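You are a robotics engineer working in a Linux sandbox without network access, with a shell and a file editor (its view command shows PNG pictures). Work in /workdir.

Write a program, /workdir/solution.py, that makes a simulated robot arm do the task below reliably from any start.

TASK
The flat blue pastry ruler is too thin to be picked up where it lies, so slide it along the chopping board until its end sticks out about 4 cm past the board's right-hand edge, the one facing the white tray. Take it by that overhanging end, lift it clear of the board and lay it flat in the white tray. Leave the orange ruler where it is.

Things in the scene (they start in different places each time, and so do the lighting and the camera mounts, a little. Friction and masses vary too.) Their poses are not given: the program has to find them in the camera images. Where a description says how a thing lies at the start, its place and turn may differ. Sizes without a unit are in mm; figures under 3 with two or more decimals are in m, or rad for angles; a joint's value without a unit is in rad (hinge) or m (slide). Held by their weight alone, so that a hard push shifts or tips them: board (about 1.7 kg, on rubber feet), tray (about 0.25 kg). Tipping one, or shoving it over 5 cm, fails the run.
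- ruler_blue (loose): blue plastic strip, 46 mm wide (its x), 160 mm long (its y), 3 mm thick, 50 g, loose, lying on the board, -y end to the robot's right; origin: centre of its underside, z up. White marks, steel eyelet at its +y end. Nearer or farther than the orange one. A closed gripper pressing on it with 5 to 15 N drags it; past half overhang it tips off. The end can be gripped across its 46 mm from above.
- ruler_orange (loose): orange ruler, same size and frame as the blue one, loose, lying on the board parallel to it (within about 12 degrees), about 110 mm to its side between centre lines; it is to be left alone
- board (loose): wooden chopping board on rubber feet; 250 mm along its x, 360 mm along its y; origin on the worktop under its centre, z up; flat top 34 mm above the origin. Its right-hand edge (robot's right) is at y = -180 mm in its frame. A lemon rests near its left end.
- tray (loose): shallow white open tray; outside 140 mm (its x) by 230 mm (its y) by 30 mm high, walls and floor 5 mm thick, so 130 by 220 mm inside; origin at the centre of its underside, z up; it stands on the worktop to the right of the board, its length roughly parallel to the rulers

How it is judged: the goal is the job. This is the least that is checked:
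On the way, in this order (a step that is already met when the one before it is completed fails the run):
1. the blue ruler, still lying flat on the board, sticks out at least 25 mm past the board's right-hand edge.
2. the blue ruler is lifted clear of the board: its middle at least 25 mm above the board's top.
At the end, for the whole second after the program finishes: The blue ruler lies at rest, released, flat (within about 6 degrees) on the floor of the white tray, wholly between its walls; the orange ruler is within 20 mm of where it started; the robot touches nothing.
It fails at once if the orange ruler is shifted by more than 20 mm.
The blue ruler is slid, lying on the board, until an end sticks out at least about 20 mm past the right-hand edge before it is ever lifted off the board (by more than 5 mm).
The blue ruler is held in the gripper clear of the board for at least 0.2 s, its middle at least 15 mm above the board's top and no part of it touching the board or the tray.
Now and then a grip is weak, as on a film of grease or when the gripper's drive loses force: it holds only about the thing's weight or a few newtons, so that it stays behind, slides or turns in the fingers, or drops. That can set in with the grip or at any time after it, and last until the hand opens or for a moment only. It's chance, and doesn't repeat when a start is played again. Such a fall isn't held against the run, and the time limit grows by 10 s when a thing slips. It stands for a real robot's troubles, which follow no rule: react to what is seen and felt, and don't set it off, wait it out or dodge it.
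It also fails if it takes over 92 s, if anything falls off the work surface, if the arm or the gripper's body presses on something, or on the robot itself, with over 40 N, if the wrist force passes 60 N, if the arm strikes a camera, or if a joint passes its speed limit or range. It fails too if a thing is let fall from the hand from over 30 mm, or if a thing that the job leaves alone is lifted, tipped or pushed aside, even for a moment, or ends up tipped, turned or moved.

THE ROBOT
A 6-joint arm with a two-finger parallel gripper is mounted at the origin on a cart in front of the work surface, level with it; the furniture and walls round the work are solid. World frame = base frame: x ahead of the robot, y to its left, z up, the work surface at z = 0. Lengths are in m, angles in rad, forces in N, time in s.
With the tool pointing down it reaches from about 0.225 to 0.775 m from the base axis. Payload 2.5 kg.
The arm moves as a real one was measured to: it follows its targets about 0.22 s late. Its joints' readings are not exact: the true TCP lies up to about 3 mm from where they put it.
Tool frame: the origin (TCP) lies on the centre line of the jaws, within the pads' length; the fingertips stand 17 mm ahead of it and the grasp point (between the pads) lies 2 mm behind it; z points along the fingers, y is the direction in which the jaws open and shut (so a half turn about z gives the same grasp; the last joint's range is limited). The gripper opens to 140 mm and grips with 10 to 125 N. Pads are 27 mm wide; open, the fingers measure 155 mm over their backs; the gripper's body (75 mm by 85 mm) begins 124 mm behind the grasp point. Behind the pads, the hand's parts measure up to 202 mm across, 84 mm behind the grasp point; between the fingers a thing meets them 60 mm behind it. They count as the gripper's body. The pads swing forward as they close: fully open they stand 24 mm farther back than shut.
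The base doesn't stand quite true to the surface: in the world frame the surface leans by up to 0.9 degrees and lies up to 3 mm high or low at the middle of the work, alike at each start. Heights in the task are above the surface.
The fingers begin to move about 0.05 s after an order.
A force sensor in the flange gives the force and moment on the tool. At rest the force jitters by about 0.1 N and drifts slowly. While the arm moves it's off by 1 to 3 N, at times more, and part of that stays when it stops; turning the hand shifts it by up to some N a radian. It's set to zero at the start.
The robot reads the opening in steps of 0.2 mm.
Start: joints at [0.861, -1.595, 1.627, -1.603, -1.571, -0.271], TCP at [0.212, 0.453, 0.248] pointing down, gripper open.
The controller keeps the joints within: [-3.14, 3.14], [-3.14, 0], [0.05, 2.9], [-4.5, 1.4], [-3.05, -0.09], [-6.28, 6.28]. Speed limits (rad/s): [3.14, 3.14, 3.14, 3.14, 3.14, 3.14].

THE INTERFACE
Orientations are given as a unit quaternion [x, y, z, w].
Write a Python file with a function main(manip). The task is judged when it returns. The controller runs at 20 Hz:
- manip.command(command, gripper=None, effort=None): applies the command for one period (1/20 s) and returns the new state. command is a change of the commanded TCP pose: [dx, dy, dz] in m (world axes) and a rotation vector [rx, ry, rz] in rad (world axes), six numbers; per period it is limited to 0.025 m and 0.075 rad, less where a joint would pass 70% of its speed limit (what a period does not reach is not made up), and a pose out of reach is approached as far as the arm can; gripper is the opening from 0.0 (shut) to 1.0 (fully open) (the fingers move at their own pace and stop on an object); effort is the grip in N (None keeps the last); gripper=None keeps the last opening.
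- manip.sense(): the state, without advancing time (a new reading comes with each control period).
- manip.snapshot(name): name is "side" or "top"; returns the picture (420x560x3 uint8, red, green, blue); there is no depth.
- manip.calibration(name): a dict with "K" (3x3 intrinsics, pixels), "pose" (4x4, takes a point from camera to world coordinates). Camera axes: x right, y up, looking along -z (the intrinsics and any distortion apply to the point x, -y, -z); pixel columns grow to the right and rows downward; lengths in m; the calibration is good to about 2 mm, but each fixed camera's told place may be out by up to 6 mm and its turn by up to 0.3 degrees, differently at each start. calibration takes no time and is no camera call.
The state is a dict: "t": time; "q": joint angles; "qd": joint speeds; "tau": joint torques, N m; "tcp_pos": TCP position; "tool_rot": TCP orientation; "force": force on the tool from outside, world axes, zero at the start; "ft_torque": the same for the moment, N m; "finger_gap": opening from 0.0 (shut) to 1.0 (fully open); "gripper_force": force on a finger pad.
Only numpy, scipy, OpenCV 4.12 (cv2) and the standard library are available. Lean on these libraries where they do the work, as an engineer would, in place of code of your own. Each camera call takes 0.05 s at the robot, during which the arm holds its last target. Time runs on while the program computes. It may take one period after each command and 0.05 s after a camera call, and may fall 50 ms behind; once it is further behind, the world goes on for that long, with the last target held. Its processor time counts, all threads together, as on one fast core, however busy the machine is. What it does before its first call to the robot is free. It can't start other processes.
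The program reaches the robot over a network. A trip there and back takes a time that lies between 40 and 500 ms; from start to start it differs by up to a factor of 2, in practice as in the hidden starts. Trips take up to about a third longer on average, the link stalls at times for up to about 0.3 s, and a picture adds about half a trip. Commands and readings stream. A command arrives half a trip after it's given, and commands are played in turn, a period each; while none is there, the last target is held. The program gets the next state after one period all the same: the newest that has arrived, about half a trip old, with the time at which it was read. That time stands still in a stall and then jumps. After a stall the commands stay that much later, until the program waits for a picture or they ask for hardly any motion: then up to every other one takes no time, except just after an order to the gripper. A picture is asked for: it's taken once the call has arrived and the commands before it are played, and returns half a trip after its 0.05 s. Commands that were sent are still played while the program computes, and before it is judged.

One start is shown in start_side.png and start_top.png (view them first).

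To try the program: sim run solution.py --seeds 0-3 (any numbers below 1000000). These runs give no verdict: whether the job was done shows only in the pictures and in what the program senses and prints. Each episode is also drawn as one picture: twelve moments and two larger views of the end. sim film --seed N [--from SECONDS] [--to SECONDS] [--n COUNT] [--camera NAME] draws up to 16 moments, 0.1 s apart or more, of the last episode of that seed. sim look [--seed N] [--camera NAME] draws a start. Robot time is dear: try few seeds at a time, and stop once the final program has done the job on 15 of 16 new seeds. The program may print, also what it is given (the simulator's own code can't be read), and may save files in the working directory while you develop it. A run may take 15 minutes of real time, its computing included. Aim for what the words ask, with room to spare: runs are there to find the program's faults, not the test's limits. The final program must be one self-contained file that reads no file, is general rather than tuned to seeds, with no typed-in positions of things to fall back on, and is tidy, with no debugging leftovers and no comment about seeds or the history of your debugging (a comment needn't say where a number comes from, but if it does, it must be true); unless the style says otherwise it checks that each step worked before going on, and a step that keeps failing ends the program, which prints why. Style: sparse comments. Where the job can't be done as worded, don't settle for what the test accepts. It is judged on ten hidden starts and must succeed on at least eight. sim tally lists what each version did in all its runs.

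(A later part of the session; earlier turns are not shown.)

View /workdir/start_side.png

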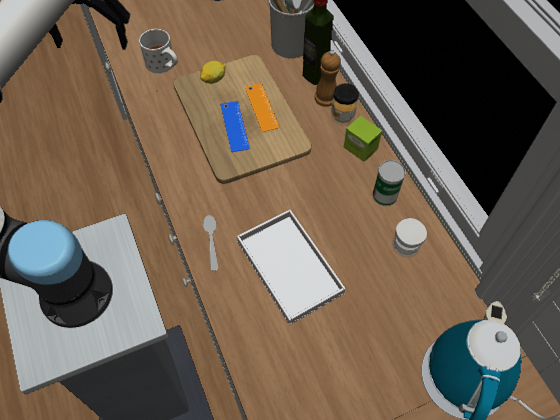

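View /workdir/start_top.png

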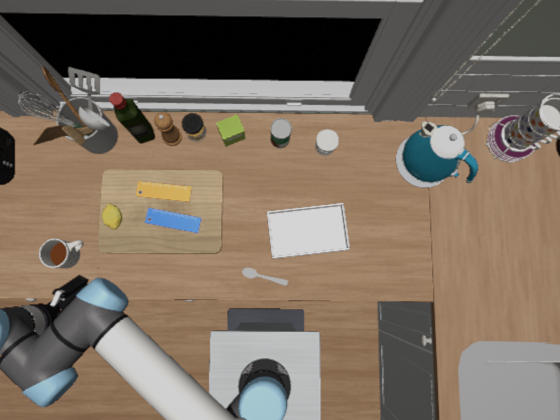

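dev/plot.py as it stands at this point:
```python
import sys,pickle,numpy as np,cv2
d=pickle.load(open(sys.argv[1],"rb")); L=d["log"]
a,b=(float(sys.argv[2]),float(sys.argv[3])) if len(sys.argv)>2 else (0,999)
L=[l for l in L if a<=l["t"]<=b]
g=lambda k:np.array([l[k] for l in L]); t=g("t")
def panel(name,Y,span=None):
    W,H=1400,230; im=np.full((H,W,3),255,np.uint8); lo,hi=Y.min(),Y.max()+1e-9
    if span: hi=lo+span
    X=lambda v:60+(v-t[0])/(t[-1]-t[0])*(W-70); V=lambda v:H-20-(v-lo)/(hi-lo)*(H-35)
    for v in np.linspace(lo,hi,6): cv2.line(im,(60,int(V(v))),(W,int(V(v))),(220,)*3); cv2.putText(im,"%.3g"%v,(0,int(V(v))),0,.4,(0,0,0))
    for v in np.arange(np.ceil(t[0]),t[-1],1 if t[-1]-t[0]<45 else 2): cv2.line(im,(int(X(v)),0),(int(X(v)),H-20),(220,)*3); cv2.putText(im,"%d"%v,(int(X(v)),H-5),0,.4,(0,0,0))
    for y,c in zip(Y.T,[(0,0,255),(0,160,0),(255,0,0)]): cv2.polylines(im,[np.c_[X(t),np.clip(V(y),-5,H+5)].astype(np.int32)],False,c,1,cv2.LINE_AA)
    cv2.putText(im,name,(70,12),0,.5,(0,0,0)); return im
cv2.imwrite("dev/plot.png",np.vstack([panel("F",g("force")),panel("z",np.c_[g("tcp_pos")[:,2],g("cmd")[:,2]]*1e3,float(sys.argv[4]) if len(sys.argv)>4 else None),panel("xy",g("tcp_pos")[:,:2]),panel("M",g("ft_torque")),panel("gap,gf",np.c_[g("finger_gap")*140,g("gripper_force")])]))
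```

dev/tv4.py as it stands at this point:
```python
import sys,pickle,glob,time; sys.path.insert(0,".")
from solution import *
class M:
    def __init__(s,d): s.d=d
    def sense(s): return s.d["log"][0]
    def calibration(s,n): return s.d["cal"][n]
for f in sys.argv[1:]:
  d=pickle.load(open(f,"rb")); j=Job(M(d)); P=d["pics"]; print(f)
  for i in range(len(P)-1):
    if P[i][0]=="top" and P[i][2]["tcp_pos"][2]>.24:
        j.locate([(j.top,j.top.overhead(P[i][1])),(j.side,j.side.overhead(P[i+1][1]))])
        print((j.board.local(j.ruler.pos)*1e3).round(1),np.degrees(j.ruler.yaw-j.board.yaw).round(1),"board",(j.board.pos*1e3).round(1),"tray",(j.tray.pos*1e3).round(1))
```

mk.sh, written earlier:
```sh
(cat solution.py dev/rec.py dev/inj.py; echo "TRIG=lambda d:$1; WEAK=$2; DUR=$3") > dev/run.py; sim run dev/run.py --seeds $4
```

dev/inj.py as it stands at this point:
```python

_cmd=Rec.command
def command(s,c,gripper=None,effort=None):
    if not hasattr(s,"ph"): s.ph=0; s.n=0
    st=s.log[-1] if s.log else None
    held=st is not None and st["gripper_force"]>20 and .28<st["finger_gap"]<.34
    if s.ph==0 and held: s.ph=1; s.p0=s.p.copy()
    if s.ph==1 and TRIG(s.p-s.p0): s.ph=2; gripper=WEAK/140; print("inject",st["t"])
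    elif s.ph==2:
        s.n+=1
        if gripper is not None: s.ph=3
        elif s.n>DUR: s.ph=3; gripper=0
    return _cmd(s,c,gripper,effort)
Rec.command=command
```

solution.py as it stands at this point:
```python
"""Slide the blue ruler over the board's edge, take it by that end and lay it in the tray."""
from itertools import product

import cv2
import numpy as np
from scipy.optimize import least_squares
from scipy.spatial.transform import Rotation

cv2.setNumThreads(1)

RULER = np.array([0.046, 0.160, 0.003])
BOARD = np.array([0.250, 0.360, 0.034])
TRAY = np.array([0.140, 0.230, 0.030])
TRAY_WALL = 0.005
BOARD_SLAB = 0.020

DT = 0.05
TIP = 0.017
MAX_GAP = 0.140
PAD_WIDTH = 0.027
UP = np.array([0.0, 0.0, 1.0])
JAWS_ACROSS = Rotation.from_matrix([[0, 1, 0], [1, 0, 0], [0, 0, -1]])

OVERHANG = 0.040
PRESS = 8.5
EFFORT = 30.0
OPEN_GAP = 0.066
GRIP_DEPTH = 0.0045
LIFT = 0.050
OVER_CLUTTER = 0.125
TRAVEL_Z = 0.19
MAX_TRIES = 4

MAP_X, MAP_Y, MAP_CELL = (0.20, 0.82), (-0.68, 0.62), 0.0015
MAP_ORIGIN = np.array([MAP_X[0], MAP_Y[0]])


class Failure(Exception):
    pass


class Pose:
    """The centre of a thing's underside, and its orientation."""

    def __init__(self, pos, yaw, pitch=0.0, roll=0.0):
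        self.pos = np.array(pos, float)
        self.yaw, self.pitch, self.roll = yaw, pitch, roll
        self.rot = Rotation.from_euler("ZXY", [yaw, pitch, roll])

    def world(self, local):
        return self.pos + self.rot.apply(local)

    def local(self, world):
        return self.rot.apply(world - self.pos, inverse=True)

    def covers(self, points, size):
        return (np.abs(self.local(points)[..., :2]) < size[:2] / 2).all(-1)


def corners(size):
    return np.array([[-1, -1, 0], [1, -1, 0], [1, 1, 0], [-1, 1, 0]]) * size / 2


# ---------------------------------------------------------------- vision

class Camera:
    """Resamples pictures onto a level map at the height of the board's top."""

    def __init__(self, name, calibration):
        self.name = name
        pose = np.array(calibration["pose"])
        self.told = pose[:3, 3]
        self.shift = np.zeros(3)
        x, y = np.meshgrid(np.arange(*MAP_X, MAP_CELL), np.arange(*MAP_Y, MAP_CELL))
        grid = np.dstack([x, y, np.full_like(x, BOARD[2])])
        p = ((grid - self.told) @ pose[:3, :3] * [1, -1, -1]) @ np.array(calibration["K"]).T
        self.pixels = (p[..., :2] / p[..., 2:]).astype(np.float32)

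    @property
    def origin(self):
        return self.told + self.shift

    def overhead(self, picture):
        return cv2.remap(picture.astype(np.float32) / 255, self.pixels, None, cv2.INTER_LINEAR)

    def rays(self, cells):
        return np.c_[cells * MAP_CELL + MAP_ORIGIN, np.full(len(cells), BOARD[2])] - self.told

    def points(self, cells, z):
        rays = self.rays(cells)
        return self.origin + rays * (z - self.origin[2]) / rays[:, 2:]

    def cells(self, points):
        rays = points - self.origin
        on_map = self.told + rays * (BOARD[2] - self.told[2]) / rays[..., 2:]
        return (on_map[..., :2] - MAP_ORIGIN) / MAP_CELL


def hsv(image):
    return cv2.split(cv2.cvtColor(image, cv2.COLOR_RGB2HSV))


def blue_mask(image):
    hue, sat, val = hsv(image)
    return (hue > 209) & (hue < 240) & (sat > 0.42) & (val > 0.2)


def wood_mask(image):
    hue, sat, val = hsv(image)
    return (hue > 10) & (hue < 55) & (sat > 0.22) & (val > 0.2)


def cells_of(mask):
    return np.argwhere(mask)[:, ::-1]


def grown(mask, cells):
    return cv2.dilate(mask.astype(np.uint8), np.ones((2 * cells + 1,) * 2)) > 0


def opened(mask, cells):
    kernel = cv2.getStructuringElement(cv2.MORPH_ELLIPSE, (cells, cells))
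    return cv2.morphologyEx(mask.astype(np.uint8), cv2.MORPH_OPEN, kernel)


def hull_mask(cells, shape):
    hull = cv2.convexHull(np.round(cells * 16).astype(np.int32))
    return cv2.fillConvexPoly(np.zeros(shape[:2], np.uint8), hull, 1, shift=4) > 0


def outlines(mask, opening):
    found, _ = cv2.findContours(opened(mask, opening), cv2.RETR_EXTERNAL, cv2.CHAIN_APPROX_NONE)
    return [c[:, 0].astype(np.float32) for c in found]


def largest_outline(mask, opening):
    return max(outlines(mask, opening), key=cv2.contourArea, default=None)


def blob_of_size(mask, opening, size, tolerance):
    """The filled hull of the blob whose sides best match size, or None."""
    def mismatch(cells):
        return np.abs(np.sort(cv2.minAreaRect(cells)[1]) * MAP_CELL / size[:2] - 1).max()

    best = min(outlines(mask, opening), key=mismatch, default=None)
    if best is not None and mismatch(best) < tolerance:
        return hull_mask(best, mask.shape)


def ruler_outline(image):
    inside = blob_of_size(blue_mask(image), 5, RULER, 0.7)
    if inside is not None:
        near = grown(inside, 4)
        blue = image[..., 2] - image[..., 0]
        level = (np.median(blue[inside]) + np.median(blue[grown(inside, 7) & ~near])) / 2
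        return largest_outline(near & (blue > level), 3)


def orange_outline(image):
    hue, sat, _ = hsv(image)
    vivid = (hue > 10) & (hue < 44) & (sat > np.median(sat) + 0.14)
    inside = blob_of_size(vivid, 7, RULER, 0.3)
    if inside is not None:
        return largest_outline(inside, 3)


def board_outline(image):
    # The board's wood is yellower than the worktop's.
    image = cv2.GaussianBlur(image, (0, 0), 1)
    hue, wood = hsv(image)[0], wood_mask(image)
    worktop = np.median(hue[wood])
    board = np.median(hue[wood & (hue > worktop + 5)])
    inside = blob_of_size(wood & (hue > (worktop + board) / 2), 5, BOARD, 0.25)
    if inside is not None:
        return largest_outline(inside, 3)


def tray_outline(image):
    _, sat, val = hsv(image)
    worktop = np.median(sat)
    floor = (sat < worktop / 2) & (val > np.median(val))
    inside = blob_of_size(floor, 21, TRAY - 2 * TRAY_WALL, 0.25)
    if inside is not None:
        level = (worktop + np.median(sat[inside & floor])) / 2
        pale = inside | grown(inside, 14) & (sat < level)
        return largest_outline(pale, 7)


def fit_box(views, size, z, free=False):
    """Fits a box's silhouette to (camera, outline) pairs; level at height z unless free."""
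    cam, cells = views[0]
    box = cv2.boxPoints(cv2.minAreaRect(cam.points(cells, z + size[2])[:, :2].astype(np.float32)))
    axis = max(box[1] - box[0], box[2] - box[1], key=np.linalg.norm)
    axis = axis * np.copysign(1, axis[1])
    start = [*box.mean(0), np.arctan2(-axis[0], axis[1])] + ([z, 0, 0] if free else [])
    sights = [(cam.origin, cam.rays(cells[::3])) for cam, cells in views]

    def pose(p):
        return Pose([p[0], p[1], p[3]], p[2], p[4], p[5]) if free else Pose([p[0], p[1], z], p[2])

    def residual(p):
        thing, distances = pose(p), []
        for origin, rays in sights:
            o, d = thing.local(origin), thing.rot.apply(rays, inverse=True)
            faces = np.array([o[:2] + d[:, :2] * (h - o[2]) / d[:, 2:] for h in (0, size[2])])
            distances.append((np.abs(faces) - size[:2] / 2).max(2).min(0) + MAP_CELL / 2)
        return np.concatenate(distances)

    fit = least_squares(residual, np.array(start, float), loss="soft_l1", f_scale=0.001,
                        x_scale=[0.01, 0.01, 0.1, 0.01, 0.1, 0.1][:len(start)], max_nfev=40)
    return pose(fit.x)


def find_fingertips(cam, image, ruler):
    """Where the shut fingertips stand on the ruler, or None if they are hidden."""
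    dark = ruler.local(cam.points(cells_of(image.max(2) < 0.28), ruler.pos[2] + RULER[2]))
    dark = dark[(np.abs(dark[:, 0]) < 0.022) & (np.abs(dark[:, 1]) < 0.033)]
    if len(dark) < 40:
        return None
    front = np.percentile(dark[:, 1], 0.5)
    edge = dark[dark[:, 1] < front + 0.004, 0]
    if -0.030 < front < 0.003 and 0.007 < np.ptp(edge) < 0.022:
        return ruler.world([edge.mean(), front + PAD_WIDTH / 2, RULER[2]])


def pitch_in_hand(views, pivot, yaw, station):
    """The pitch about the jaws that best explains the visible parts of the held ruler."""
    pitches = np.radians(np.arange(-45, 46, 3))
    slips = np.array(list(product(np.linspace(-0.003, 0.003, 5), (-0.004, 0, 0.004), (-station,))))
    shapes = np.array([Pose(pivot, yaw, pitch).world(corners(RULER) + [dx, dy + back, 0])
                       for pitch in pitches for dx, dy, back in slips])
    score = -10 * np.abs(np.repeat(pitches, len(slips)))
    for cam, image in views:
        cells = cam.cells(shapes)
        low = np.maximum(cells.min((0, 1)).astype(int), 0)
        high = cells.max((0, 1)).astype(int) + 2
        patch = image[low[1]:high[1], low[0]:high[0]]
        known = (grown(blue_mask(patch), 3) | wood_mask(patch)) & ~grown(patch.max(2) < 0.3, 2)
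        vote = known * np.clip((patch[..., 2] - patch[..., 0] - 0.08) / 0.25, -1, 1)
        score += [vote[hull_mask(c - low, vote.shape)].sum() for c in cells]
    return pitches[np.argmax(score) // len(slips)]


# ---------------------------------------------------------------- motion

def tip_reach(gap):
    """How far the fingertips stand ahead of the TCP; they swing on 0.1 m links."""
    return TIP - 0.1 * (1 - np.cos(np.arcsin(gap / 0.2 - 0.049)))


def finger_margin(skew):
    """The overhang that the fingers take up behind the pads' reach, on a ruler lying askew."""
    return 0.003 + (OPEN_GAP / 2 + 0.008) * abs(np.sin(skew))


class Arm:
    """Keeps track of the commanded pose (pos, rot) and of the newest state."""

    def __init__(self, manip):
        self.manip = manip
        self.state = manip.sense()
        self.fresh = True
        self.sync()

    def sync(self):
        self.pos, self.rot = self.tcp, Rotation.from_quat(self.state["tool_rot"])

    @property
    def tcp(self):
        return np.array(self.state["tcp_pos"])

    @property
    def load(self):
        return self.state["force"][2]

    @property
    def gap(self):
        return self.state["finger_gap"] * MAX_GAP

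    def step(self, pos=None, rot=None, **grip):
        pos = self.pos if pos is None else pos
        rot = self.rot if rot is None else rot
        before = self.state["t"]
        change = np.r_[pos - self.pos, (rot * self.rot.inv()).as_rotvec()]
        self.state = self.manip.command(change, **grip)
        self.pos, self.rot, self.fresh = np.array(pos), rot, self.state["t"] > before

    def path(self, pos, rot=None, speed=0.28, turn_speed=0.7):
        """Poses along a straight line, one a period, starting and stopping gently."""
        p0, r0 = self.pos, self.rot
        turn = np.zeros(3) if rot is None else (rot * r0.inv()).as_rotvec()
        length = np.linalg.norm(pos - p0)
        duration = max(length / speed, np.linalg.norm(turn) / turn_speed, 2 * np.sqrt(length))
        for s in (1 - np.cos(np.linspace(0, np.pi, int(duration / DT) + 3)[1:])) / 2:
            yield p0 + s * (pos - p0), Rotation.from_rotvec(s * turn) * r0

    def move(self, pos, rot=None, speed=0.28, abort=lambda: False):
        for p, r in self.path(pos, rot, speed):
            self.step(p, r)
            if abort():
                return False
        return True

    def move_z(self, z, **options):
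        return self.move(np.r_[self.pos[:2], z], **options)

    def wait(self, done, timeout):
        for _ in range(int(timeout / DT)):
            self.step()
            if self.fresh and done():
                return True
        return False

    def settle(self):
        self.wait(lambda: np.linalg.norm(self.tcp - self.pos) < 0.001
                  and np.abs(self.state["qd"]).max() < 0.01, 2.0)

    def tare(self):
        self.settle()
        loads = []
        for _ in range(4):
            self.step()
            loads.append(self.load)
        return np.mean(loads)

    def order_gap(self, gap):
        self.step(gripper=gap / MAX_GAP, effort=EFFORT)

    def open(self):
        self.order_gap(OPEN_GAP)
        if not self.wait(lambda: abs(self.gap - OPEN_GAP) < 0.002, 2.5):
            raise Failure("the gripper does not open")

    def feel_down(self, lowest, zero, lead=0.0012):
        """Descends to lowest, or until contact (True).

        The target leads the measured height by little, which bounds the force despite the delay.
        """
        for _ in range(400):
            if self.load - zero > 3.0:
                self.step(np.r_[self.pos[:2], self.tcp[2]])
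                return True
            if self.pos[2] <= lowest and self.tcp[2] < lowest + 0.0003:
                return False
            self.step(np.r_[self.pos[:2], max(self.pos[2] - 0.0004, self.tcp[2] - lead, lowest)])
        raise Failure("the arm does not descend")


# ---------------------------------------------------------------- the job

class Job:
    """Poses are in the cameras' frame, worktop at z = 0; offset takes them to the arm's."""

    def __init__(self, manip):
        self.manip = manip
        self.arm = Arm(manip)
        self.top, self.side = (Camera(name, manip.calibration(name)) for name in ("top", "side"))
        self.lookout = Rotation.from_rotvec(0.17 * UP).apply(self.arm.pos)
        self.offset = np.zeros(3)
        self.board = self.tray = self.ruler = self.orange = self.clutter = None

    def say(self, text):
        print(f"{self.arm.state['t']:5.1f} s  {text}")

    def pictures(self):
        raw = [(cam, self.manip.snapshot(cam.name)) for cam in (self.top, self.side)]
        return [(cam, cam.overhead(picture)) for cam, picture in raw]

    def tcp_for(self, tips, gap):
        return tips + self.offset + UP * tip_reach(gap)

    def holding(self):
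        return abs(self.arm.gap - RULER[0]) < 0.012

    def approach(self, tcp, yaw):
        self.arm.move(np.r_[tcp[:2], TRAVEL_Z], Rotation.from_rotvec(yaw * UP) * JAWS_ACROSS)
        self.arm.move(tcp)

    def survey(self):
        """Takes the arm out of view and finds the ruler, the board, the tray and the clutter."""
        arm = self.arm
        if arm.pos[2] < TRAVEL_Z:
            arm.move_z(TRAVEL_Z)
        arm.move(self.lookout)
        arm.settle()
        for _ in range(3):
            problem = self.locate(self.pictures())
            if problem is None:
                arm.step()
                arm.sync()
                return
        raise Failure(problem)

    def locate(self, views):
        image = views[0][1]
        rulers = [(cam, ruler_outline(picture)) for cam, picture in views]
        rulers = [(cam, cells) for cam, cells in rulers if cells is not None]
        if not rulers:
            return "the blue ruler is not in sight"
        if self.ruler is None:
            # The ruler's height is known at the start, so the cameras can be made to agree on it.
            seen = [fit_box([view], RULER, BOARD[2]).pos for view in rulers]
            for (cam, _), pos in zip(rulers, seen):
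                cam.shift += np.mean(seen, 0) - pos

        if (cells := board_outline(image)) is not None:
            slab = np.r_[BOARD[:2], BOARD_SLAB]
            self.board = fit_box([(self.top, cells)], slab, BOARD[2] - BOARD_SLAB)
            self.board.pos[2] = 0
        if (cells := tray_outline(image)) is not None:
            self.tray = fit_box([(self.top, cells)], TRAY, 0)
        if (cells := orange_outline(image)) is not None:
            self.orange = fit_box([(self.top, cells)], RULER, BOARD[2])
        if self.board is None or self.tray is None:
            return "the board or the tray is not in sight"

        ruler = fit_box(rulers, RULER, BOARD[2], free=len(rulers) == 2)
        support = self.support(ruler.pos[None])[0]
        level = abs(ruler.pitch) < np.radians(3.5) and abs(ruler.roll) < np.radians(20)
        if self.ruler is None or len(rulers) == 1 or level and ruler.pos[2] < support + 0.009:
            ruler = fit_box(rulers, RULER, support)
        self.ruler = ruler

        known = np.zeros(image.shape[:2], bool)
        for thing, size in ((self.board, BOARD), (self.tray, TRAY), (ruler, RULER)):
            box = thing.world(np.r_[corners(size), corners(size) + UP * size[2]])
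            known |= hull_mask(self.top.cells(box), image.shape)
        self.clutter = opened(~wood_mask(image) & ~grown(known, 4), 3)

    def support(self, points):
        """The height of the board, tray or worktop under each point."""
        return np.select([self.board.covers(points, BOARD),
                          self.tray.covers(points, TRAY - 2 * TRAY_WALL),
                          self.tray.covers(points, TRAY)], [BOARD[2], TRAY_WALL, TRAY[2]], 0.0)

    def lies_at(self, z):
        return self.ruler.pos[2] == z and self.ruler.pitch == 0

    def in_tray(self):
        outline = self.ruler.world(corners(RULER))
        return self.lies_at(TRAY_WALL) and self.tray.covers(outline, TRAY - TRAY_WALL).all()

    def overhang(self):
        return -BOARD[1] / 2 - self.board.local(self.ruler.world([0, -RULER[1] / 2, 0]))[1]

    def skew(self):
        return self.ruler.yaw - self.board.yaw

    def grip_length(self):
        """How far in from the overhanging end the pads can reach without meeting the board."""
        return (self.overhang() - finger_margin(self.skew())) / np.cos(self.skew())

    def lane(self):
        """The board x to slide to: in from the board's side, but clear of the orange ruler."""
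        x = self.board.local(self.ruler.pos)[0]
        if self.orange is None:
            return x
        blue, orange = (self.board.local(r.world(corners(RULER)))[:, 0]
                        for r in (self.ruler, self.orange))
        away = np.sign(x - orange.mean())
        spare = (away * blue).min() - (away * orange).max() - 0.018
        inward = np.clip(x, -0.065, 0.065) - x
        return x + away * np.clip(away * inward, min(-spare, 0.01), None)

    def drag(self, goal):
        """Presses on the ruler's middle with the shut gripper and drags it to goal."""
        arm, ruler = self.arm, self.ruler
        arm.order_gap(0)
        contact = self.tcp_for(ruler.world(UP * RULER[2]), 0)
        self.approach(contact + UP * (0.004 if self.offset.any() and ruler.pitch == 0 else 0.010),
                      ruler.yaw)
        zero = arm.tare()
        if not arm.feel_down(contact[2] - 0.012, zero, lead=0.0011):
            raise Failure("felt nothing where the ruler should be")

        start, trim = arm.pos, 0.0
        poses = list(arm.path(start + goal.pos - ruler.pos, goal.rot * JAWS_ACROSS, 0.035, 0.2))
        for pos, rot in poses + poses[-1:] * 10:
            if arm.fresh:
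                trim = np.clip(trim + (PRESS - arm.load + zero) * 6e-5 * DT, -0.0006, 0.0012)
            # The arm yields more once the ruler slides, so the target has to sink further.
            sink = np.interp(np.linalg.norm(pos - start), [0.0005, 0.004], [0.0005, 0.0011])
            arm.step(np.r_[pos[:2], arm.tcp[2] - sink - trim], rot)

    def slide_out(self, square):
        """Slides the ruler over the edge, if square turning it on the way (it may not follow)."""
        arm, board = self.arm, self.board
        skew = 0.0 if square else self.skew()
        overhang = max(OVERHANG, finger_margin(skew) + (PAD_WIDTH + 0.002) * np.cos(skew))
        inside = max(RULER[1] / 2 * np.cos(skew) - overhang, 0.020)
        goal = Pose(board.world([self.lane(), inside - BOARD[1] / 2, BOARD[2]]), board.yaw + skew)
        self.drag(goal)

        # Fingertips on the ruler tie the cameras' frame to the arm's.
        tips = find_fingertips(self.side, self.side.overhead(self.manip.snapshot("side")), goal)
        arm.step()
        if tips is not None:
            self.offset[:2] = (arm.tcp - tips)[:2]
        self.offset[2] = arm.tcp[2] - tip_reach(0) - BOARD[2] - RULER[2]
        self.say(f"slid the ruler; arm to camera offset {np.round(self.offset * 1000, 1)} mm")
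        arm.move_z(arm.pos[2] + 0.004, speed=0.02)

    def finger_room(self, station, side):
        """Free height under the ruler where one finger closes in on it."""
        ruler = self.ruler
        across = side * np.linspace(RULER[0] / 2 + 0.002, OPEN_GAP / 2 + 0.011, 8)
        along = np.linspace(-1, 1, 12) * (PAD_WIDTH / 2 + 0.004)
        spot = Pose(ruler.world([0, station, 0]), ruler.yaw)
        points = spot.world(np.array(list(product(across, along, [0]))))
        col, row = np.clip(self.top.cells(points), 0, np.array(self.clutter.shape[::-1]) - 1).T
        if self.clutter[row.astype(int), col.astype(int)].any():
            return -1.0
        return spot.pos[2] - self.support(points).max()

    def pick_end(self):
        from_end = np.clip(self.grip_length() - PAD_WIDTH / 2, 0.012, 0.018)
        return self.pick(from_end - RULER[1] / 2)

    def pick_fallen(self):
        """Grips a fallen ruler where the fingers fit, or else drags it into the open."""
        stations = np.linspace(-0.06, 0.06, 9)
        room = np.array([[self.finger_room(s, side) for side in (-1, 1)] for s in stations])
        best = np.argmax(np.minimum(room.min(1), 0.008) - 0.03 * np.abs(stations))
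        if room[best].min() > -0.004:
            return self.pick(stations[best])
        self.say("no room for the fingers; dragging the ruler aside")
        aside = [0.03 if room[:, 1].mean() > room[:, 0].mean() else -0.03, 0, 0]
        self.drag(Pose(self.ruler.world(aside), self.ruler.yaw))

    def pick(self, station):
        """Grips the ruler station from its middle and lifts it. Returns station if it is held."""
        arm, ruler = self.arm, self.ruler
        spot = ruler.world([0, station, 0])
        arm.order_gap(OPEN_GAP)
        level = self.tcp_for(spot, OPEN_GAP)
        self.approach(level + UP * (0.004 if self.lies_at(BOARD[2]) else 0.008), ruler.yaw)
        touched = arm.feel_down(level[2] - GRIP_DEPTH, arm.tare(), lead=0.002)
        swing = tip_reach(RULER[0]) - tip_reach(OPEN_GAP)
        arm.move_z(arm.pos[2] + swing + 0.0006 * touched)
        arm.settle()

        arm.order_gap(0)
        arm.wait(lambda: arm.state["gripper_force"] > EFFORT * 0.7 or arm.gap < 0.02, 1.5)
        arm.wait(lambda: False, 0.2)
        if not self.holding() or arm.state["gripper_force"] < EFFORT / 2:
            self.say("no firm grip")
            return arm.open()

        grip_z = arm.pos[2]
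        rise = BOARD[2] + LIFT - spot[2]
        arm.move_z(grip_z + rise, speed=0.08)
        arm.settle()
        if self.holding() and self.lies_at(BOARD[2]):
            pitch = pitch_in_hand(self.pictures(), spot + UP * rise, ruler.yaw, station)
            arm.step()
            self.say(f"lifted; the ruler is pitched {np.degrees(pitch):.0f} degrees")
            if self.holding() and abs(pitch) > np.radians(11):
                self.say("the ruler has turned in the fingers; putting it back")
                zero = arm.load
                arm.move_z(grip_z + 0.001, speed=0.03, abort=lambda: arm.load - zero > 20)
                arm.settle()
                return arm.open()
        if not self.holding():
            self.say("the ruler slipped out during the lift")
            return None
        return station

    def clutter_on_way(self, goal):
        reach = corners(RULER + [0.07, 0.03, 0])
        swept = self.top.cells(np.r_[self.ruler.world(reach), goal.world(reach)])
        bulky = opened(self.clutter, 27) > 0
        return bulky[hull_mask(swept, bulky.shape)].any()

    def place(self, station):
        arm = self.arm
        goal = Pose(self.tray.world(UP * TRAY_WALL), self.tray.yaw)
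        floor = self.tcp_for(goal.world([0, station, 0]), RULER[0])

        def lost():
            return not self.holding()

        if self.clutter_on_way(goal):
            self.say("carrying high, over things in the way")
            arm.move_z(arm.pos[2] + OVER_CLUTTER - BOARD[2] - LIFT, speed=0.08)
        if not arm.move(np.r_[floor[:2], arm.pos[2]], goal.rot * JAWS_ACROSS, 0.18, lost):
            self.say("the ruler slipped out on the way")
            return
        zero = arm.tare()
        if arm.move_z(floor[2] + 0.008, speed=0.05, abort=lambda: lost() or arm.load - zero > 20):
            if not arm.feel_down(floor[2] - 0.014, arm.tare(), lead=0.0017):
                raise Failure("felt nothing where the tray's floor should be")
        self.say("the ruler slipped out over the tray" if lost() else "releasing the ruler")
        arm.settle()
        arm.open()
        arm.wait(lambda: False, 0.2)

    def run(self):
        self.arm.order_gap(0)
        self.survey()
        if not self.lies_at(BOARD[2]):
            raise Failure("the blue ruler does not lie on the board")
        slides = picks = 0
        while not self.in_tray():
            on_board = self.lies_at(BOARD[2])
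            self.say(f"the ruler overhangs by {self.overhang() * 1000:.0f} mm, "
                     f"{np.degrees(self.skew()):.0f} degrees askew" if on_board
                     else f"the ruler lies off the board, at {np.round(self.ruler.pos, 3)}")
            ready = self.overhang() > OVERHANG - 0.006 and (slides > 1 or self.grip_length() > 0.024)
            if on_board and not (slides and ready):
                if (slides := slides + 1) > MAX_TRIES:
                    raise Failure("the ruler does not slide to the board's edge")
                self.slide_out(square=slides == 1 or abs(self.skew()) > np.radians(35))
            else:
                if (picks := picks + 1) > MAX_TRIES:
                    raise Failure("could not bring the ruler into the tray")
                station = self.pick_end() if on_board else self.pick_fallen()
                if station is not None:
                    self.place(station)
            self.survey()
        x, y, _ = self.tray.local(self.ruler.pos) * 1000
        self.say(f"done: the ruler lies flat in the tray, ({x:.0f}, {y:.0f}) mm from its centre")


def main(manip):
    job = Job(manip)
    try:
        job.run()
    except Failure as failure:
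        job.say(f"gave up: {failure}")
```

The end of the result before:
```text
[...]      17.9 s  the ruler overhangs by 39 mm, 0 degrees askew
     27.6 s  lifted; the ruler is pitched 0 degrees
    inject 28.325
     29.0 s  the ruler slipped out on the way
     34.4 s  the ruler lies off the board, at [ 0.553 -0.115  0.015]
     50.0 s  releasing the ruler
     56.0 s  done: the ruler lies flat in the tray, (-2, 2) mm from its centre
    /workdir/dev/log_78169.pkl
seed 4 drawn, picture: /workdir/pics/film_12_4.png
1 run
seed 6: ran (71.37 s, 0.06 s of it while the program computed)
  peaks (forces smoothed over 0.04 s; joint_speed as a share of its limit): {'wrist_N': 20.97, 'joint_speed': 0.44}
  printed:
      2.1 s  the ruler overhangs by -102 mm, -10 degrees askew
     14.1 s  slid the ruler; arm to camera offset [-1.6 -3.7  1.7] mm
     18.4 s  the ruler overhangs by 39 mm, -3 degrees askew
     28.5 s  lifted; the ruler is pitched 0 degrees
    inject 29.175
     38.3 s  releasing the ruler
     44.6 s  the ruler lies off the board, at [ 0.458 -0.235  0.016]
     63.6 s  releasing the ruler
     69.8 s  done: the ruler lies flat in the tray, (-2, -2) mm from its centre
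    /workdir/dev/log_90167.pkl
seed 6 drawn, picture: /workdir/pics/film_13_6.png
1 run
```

```bash
cd /workdir; sim film --seed 6 --from 29 --to 41 --n 16; sim film --seed 2 --from 30 --to 58 --n 16; python3 dev/plot.py dev/log_90167.pkl 27 65 100; python3 dev/tv4.py dev/log_90167.pkl dev/log_21165.pkl dev/log_78169.pkl; ls -t pics | head -3
```

View /workdir/dev/plot.png

```text
picture: /workdir/pics/part_0_6.png
picture: /workdir/pics/part_1_2.png
dev/log_90167.pkl
[-73.3   1.   34. ] -10.2 board [468.1 255.4   0. ] tray [ 456.6 -238.7    0. ]
[ -65.  -139.6   34. ] -2.9 board [467.9 255.6   0. ] tray [ 456.6 -238.7    0. ]
[   6.  -490.7   15.6] 4.5 board [467.7 255.3   0. ] tray [ 469.5 -332.3    0. ]
[  19.7 -589.6    5. ] 3.5 board [467.8 255.3   0. ] tray [ 469.6 -332.3    0. ]
dev/log_21165.pkl
[ 68.4 -25.2  34. ] -11.1 board [501.1 123.7   0. ] tray [ 419.6 -274.3    0. ]
[  64.1 -138.3   34. ] -10.1 board [501.1 123.7   0. ] tray [ 419.5 -274.4    0. ]
[ -11.  -341.    14.7] -0.3 board [501.1 123.6   0. ] tray [ 418.8 -274.7    0. ]
[ -36.8 -407.1    5. ] 3.6 board [501.1 123.6   0. ] tray [ 419.7 -274.7    0. ]
dev/log_78169.pkl
[ 62.6 -61.4  34. ] -1.2 board [542.8 127.    0. ] tray [ 472.  -333.2    0. ]
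[  62.6 -139.4   34. ] 0.3 board [543.  127.1   0. ] tray [ 472.  -333.2    0. ]
[  39.7 -239.3   15.5] 2.2 board [542.9 127.1   0. ] tray [ 472.  -333.2    0. ]
[ -17.1 -464.3    5. ] 10.3 board [542.9 127.    0. ] tray [ 472.  -333.2    0. ]
part_1_2.png
part_0_6.png
film_13_6.png
```

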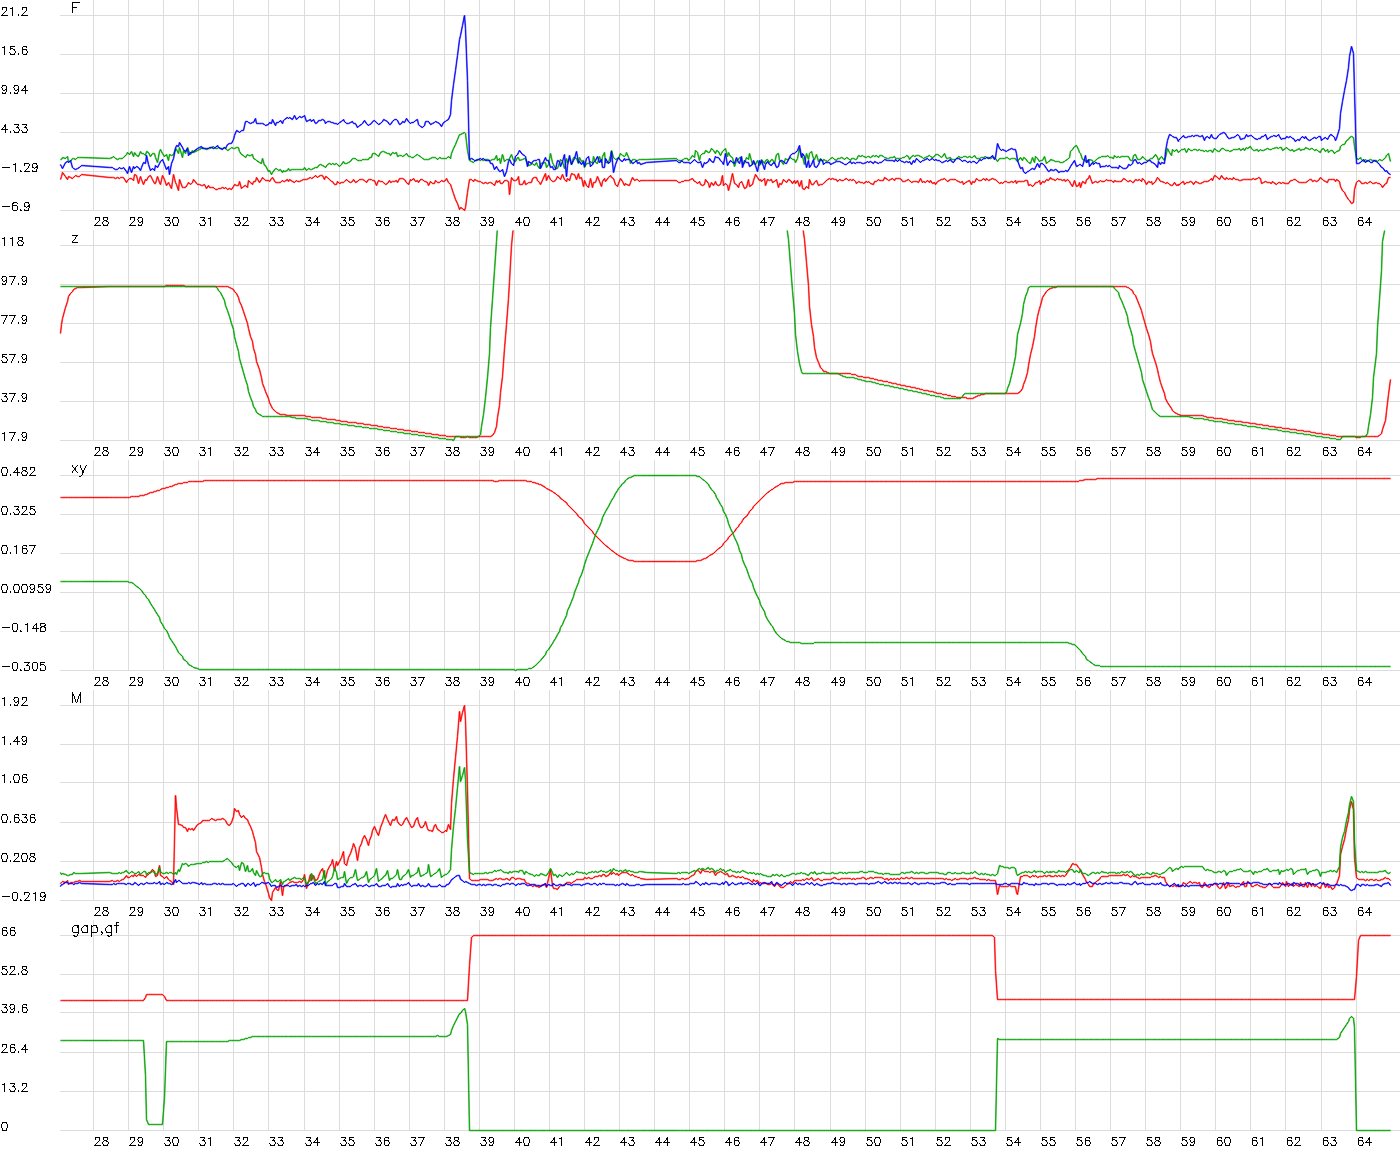

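View /workdir/pics/part_0_6.png

View /workdir/pics/part_1_2.png

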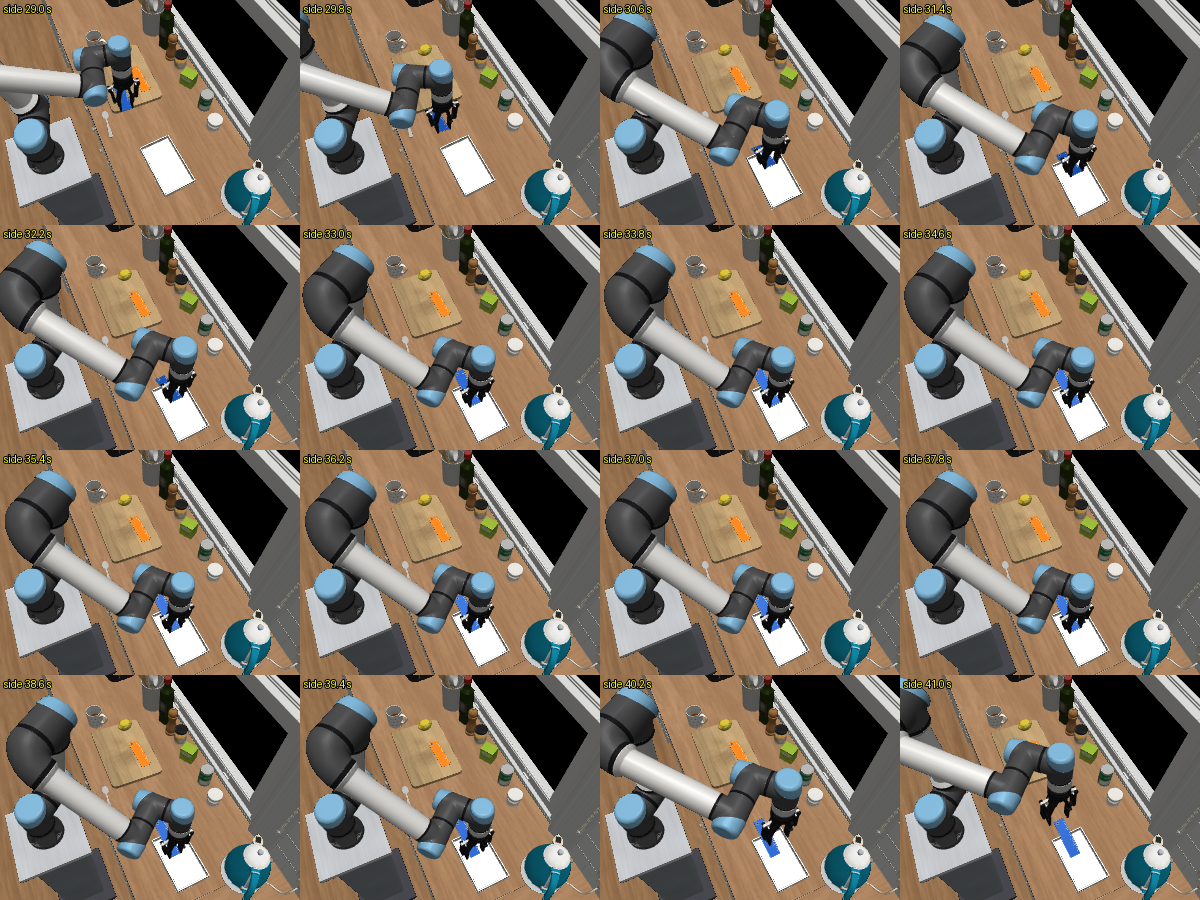

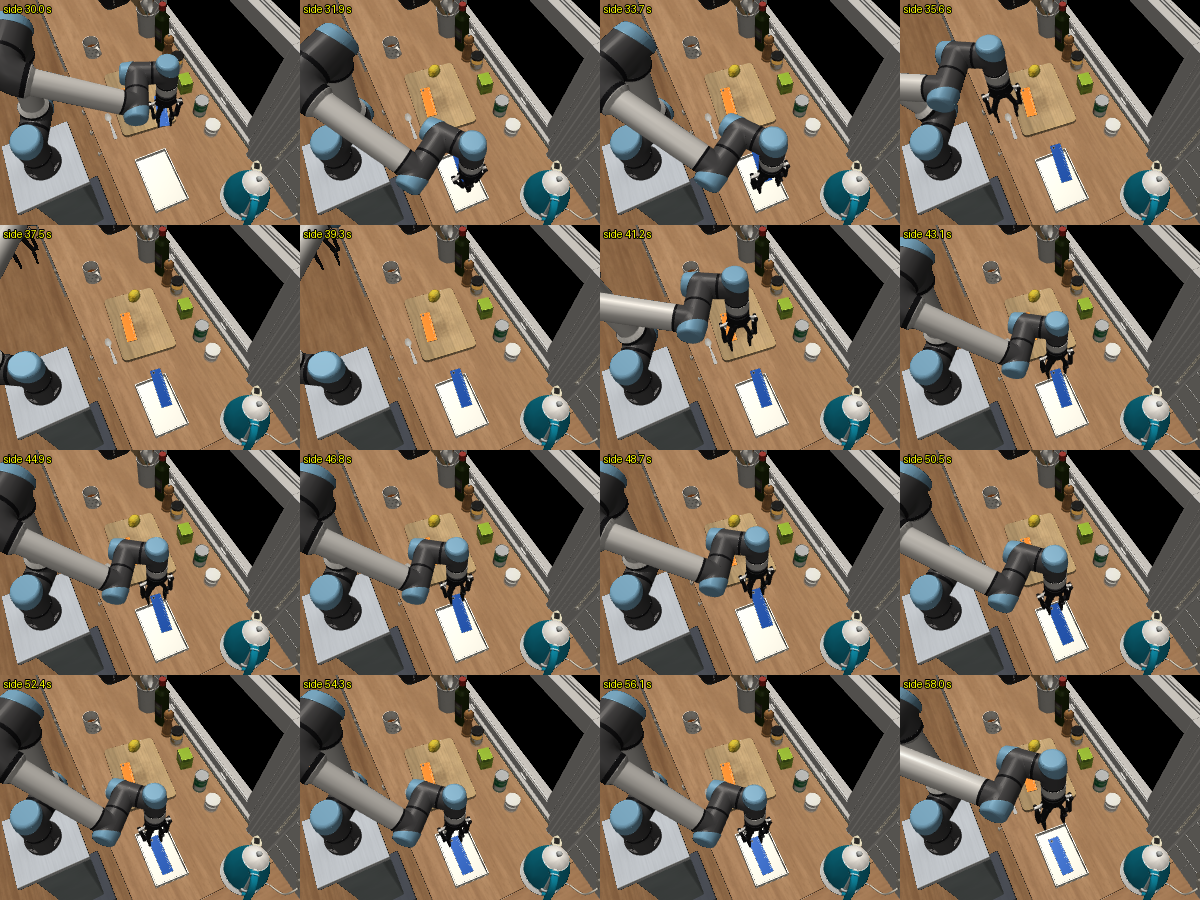

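```bash
cd /workdir; sed -i 's/^EFFORT = 30.0/EFFORT = 12.0/' solution.py; sed -i 's/\["gripper_force"\]>20/["gripper_force"]>8/' dev/inj.py; sh dev/mk.sh "d[1]<-0.08" 45.85 10 6;  python3 dev/tv4.py dev/log_90167.pkl; python3 dev/plot.py dev/log_90167.pkl 24 42 100
```

View /workdir/dev/plot.png

```text
seed 6: ran (69.36 s, 0.17 s of it while the program computed)
  peaks (forces smoothed over 0.04 s; joint_speed as a share of its limit): {'wrist_N': 16.85, 'joint_speed': 0.44}
  printed:
      2.3 s  the ruler overhangs by -102 mm, -10 degrees askew
     14.1 s  slid the ruler; arm to camera offset [-1.1 -3.6  1.7] mm
     18.5 s  the ruler overhangs by 39 mm, -3 degrees askew
     28.4 s  lifted; the ruler is pitched 0 degrees
    inject 29.0917
     37.3 s  releasing the ruler
     43.5 s  the ruler lies off the board, at [ 0.459 -0.238  0.012]
     61.5 s  releasing the ruler
     67.8 s  done: the ruler lies flat in the tray, (-1, -1) mm from its centre
    /workdir/dev/log_90167.pkl
seed 6 drawn, picture: /workdir/pics/film_14_6.png
1 run
dev/log_90167.pkl
[-73.2   0.9  34. ] -10.1 board [467.9 255.4   0. ] tray [ 456.6 -238.9    0. ]
[ -65.4 -139.4   34. ] -2.8 board [468.  255.4   0. ] tray [ 456.6 -238.8    0. ]
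[   6.3 -493.3   12.4] 4.5 board [467.8 255.3   0. ] tray [ 468.5 -322.7    0. ]
[  18.9 -578.4    5. ] 3.6 board [467.9 255.4   0. ] tray [ 468.6 -322.5    0. ]
```

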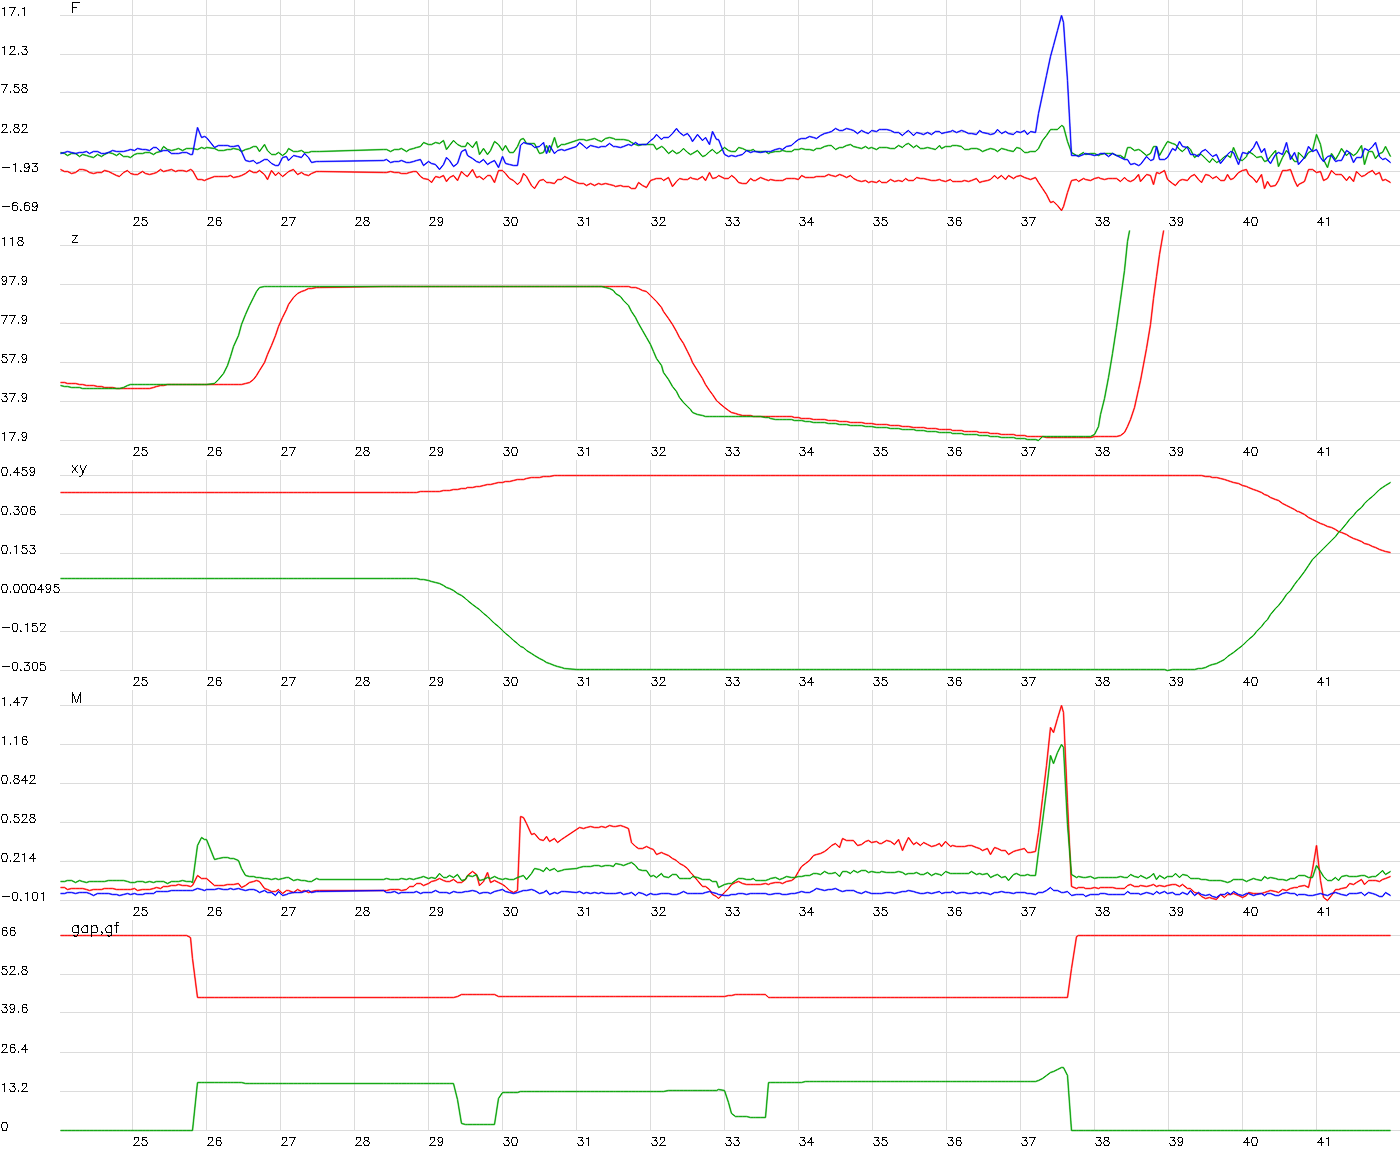

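```bash
cd /workdir; python3 - <<'E'
s=open("solution.py").read()
def rep(a,b):
    global s
    assert s.count(a)==1,a
    s=s.replace(a,b)
rep("EFFORT = 12.0","EFFORT = 20.0")
a=s.index("    def place(self, station):"); b=s.index("    def run(self):")
s=s[:a]+'''    def carry(self, station):
        """Brings the held ruler over the tray. False if it was lost or set down on the way."""
        arm = self.arm
        if self.clutter_on_way():
            self.say("carrying high, over things in the way")
            arm.move_z(arm.pos[2] + OVER_CLUTTER - BOARD[2] - LIFT, speed=0.08)
        start = arm.pos
        goal = np.r_[(self.tray.world([0, station, 0]) + self.offset)[:2], start[2]]

        # A ruler that droops in the fingers catches on the tray's wall in the last stretch.
        along = abs(self.tray.rot.apply(goal - start, inverse=True)[1])
        entry = goal + (start - goal) * CAREFUL_STRETCH / max(along, CAREFUL_STRETCH)
        arrived = (arm.move(entry, self.tray.rot * JAWS_ACROSS, 0.18, self.lost)
                   and arm.creep(goal, self.lost))
        if self.lost():
            self.say("the ruler slipped out on the way")
            return False
        if not arrived:
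            self.say("the ruler has caught on the tray; setting it down")
            arm.move(entry)
            zero = arm.tare()
            rest = self.tcp_for(UP * (BOARD[2] + 0.004), RULER[0])[2]
            arm.move_z(rest, speed=0.03, abort=lambda: arm.load - zero > 20)
            self.release()
        return arrived

    def lay_down(self):
        arm = self.arm
        floor = self.tcp_for(UP * TRAY_WALL, RULER[0])[2]
        zero = arm.tare()
        if arm.move_z(floor + 0.008, speed=0.05, abort=lambda: self.lost() or arm.load - zero > 20):
            if not arm.feel_down(floor - 0.014, arm.tare(), lead=0.0017):
                raise Failure("felt nothing where the tray's floor should be")
        self.say("the ruler slipped out over the tray" if self.lost() else "releasing the ruler")
        self.release()

    def release(self):
        self.arm.settle()
        self.arm.open()
        self.arm.pause(0.2)

'''+s[b:]
rep('''    def clutter_on_way(self, goal):''','''    def clutter_on_way(self):''')
rep("goal.world(reach)])","self.tray.world(reach)])")
rep('''                if station is not None:
                    self.place(station)''','''                if station is not None and self.carry(station):
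                    self.lay_down()''')
rep('''    def holding(self):
        return abs(self.arm.gap - RULER[0]) < 0.012''','''    def lost(self):
        return abs(self.arm.gap - RULER[0]) > 0.012''')
s=s.replace("not self.holding()","self.lost()").replace("self.holding()","not self.lost()")
rep("arm.wait(lambda: False, 0.2)","arm.pause(0.2)")
rep('''                arm.settle()
                return arm.open()''','''                return self.release()''')
rep('''    def settle(self):''','''    def pause(self, duration):
        for _ in range(round(duration / DT)):
            self.step()

    def settle(self):''')
rep('''        raise Failure("the arm does not descend")
''','''        raise Failure("the arm does not descend")

    def creep(self, goal, abort):
        """Moves slowly to goal, the target never far ahead. False if something drags at the hand."""
        self.settle()
        zero = self.moment
        for i in range(300):
            if abort() or np.linalg.norm(self.moment - zero) > 0.17:
                return False
            if np.linalg.norm(goal - self.tcp) < 0.003:
                return True
            left = np.linalg.norm(goal - self.pos)
            slack = max(0.028 - np.linalg.norm(self.pos - self.tcp), 0)
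            stride = min(0.0025, 0.0005 * (i + 1), 0.3 * left, slack)
            self.step(self.pos + (goal - self.pos) * stride / max(left, 1e-9))
        raise Failure("the arm does not reach the tray")
''')
rep('''    @property
    def gap(self):''','''    @property
    def moment(self):
        return np.array(self.state["ft_torque"])

    @property
    def gap(self):''')
rep("OVER_CLUTTER = 0.125\n","OVER_CLUTTER = 0.125\nCAREFUL_STRETCH = 0.135\n")
open("solution.py","w").write(s)
E
sh dev/mk.sh "d[1]<-0.08" 45.85 10 6;  python3 dev/tv4.py dev/log_90167.pkl; python3 dev/plot.py dev/log_90167.pkl 24 66 100
```

View /workdir/dev/plot.png

```text
seed 6: ran (67.5 s, 0.24 s of it while the program computed)
  peaks (forces smoothed over 0.04 s; joint_speed as a share of its limit): {'wrist_N': 16.85, 'joint_speed': 0.43}
  printed:
      2.3 s  the ruler overhangs by -102 mm, -10 degrees askew
     14.1 s  slid the ruler; arm to camera offset [-1.2 -3.4  1.7] mm
     18.4 s  the ruler overhangs by 40 mm, -3 degrees askew
     28.3 s  lifted; the ruler is pitched 0 degrees
    inject 28.9
     31.6 s  the ruler has caught on the tray; setting it down
     40.8 s  the ruler lies off the board, at [ 0.433 -0.106  0.013]
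     59.9 s  releasing the ruler
     66.0 s  done: the ruler lies flat in the tray, (-1, -4) mm from its centre
    /workdir/dev/log_90167.pkl
seed 6 drawn, picture: /workdir/pics/film_15_6.png
1 run
dev/log_90167.pkl
[-73.3   0.9  34. ] -10.1 board [468.  255.4   0. ] tray [ 456.6 -238.8    0. ]
[ -65.3 -139.6   34. ] -3.0 board [468.  255.6   0. ] tray [ 456.6 -238.7    0. ]
[ -22.8 -362.7   12.6] 4.2 board [467.9 255.4   0. ] tray [ 459.8 -257.1    0. ]
[   7.9 -515.4    5. ] 3.8 board [467.8 255.3   0. ] tray [ 459.8 -256.4    0. ]
```

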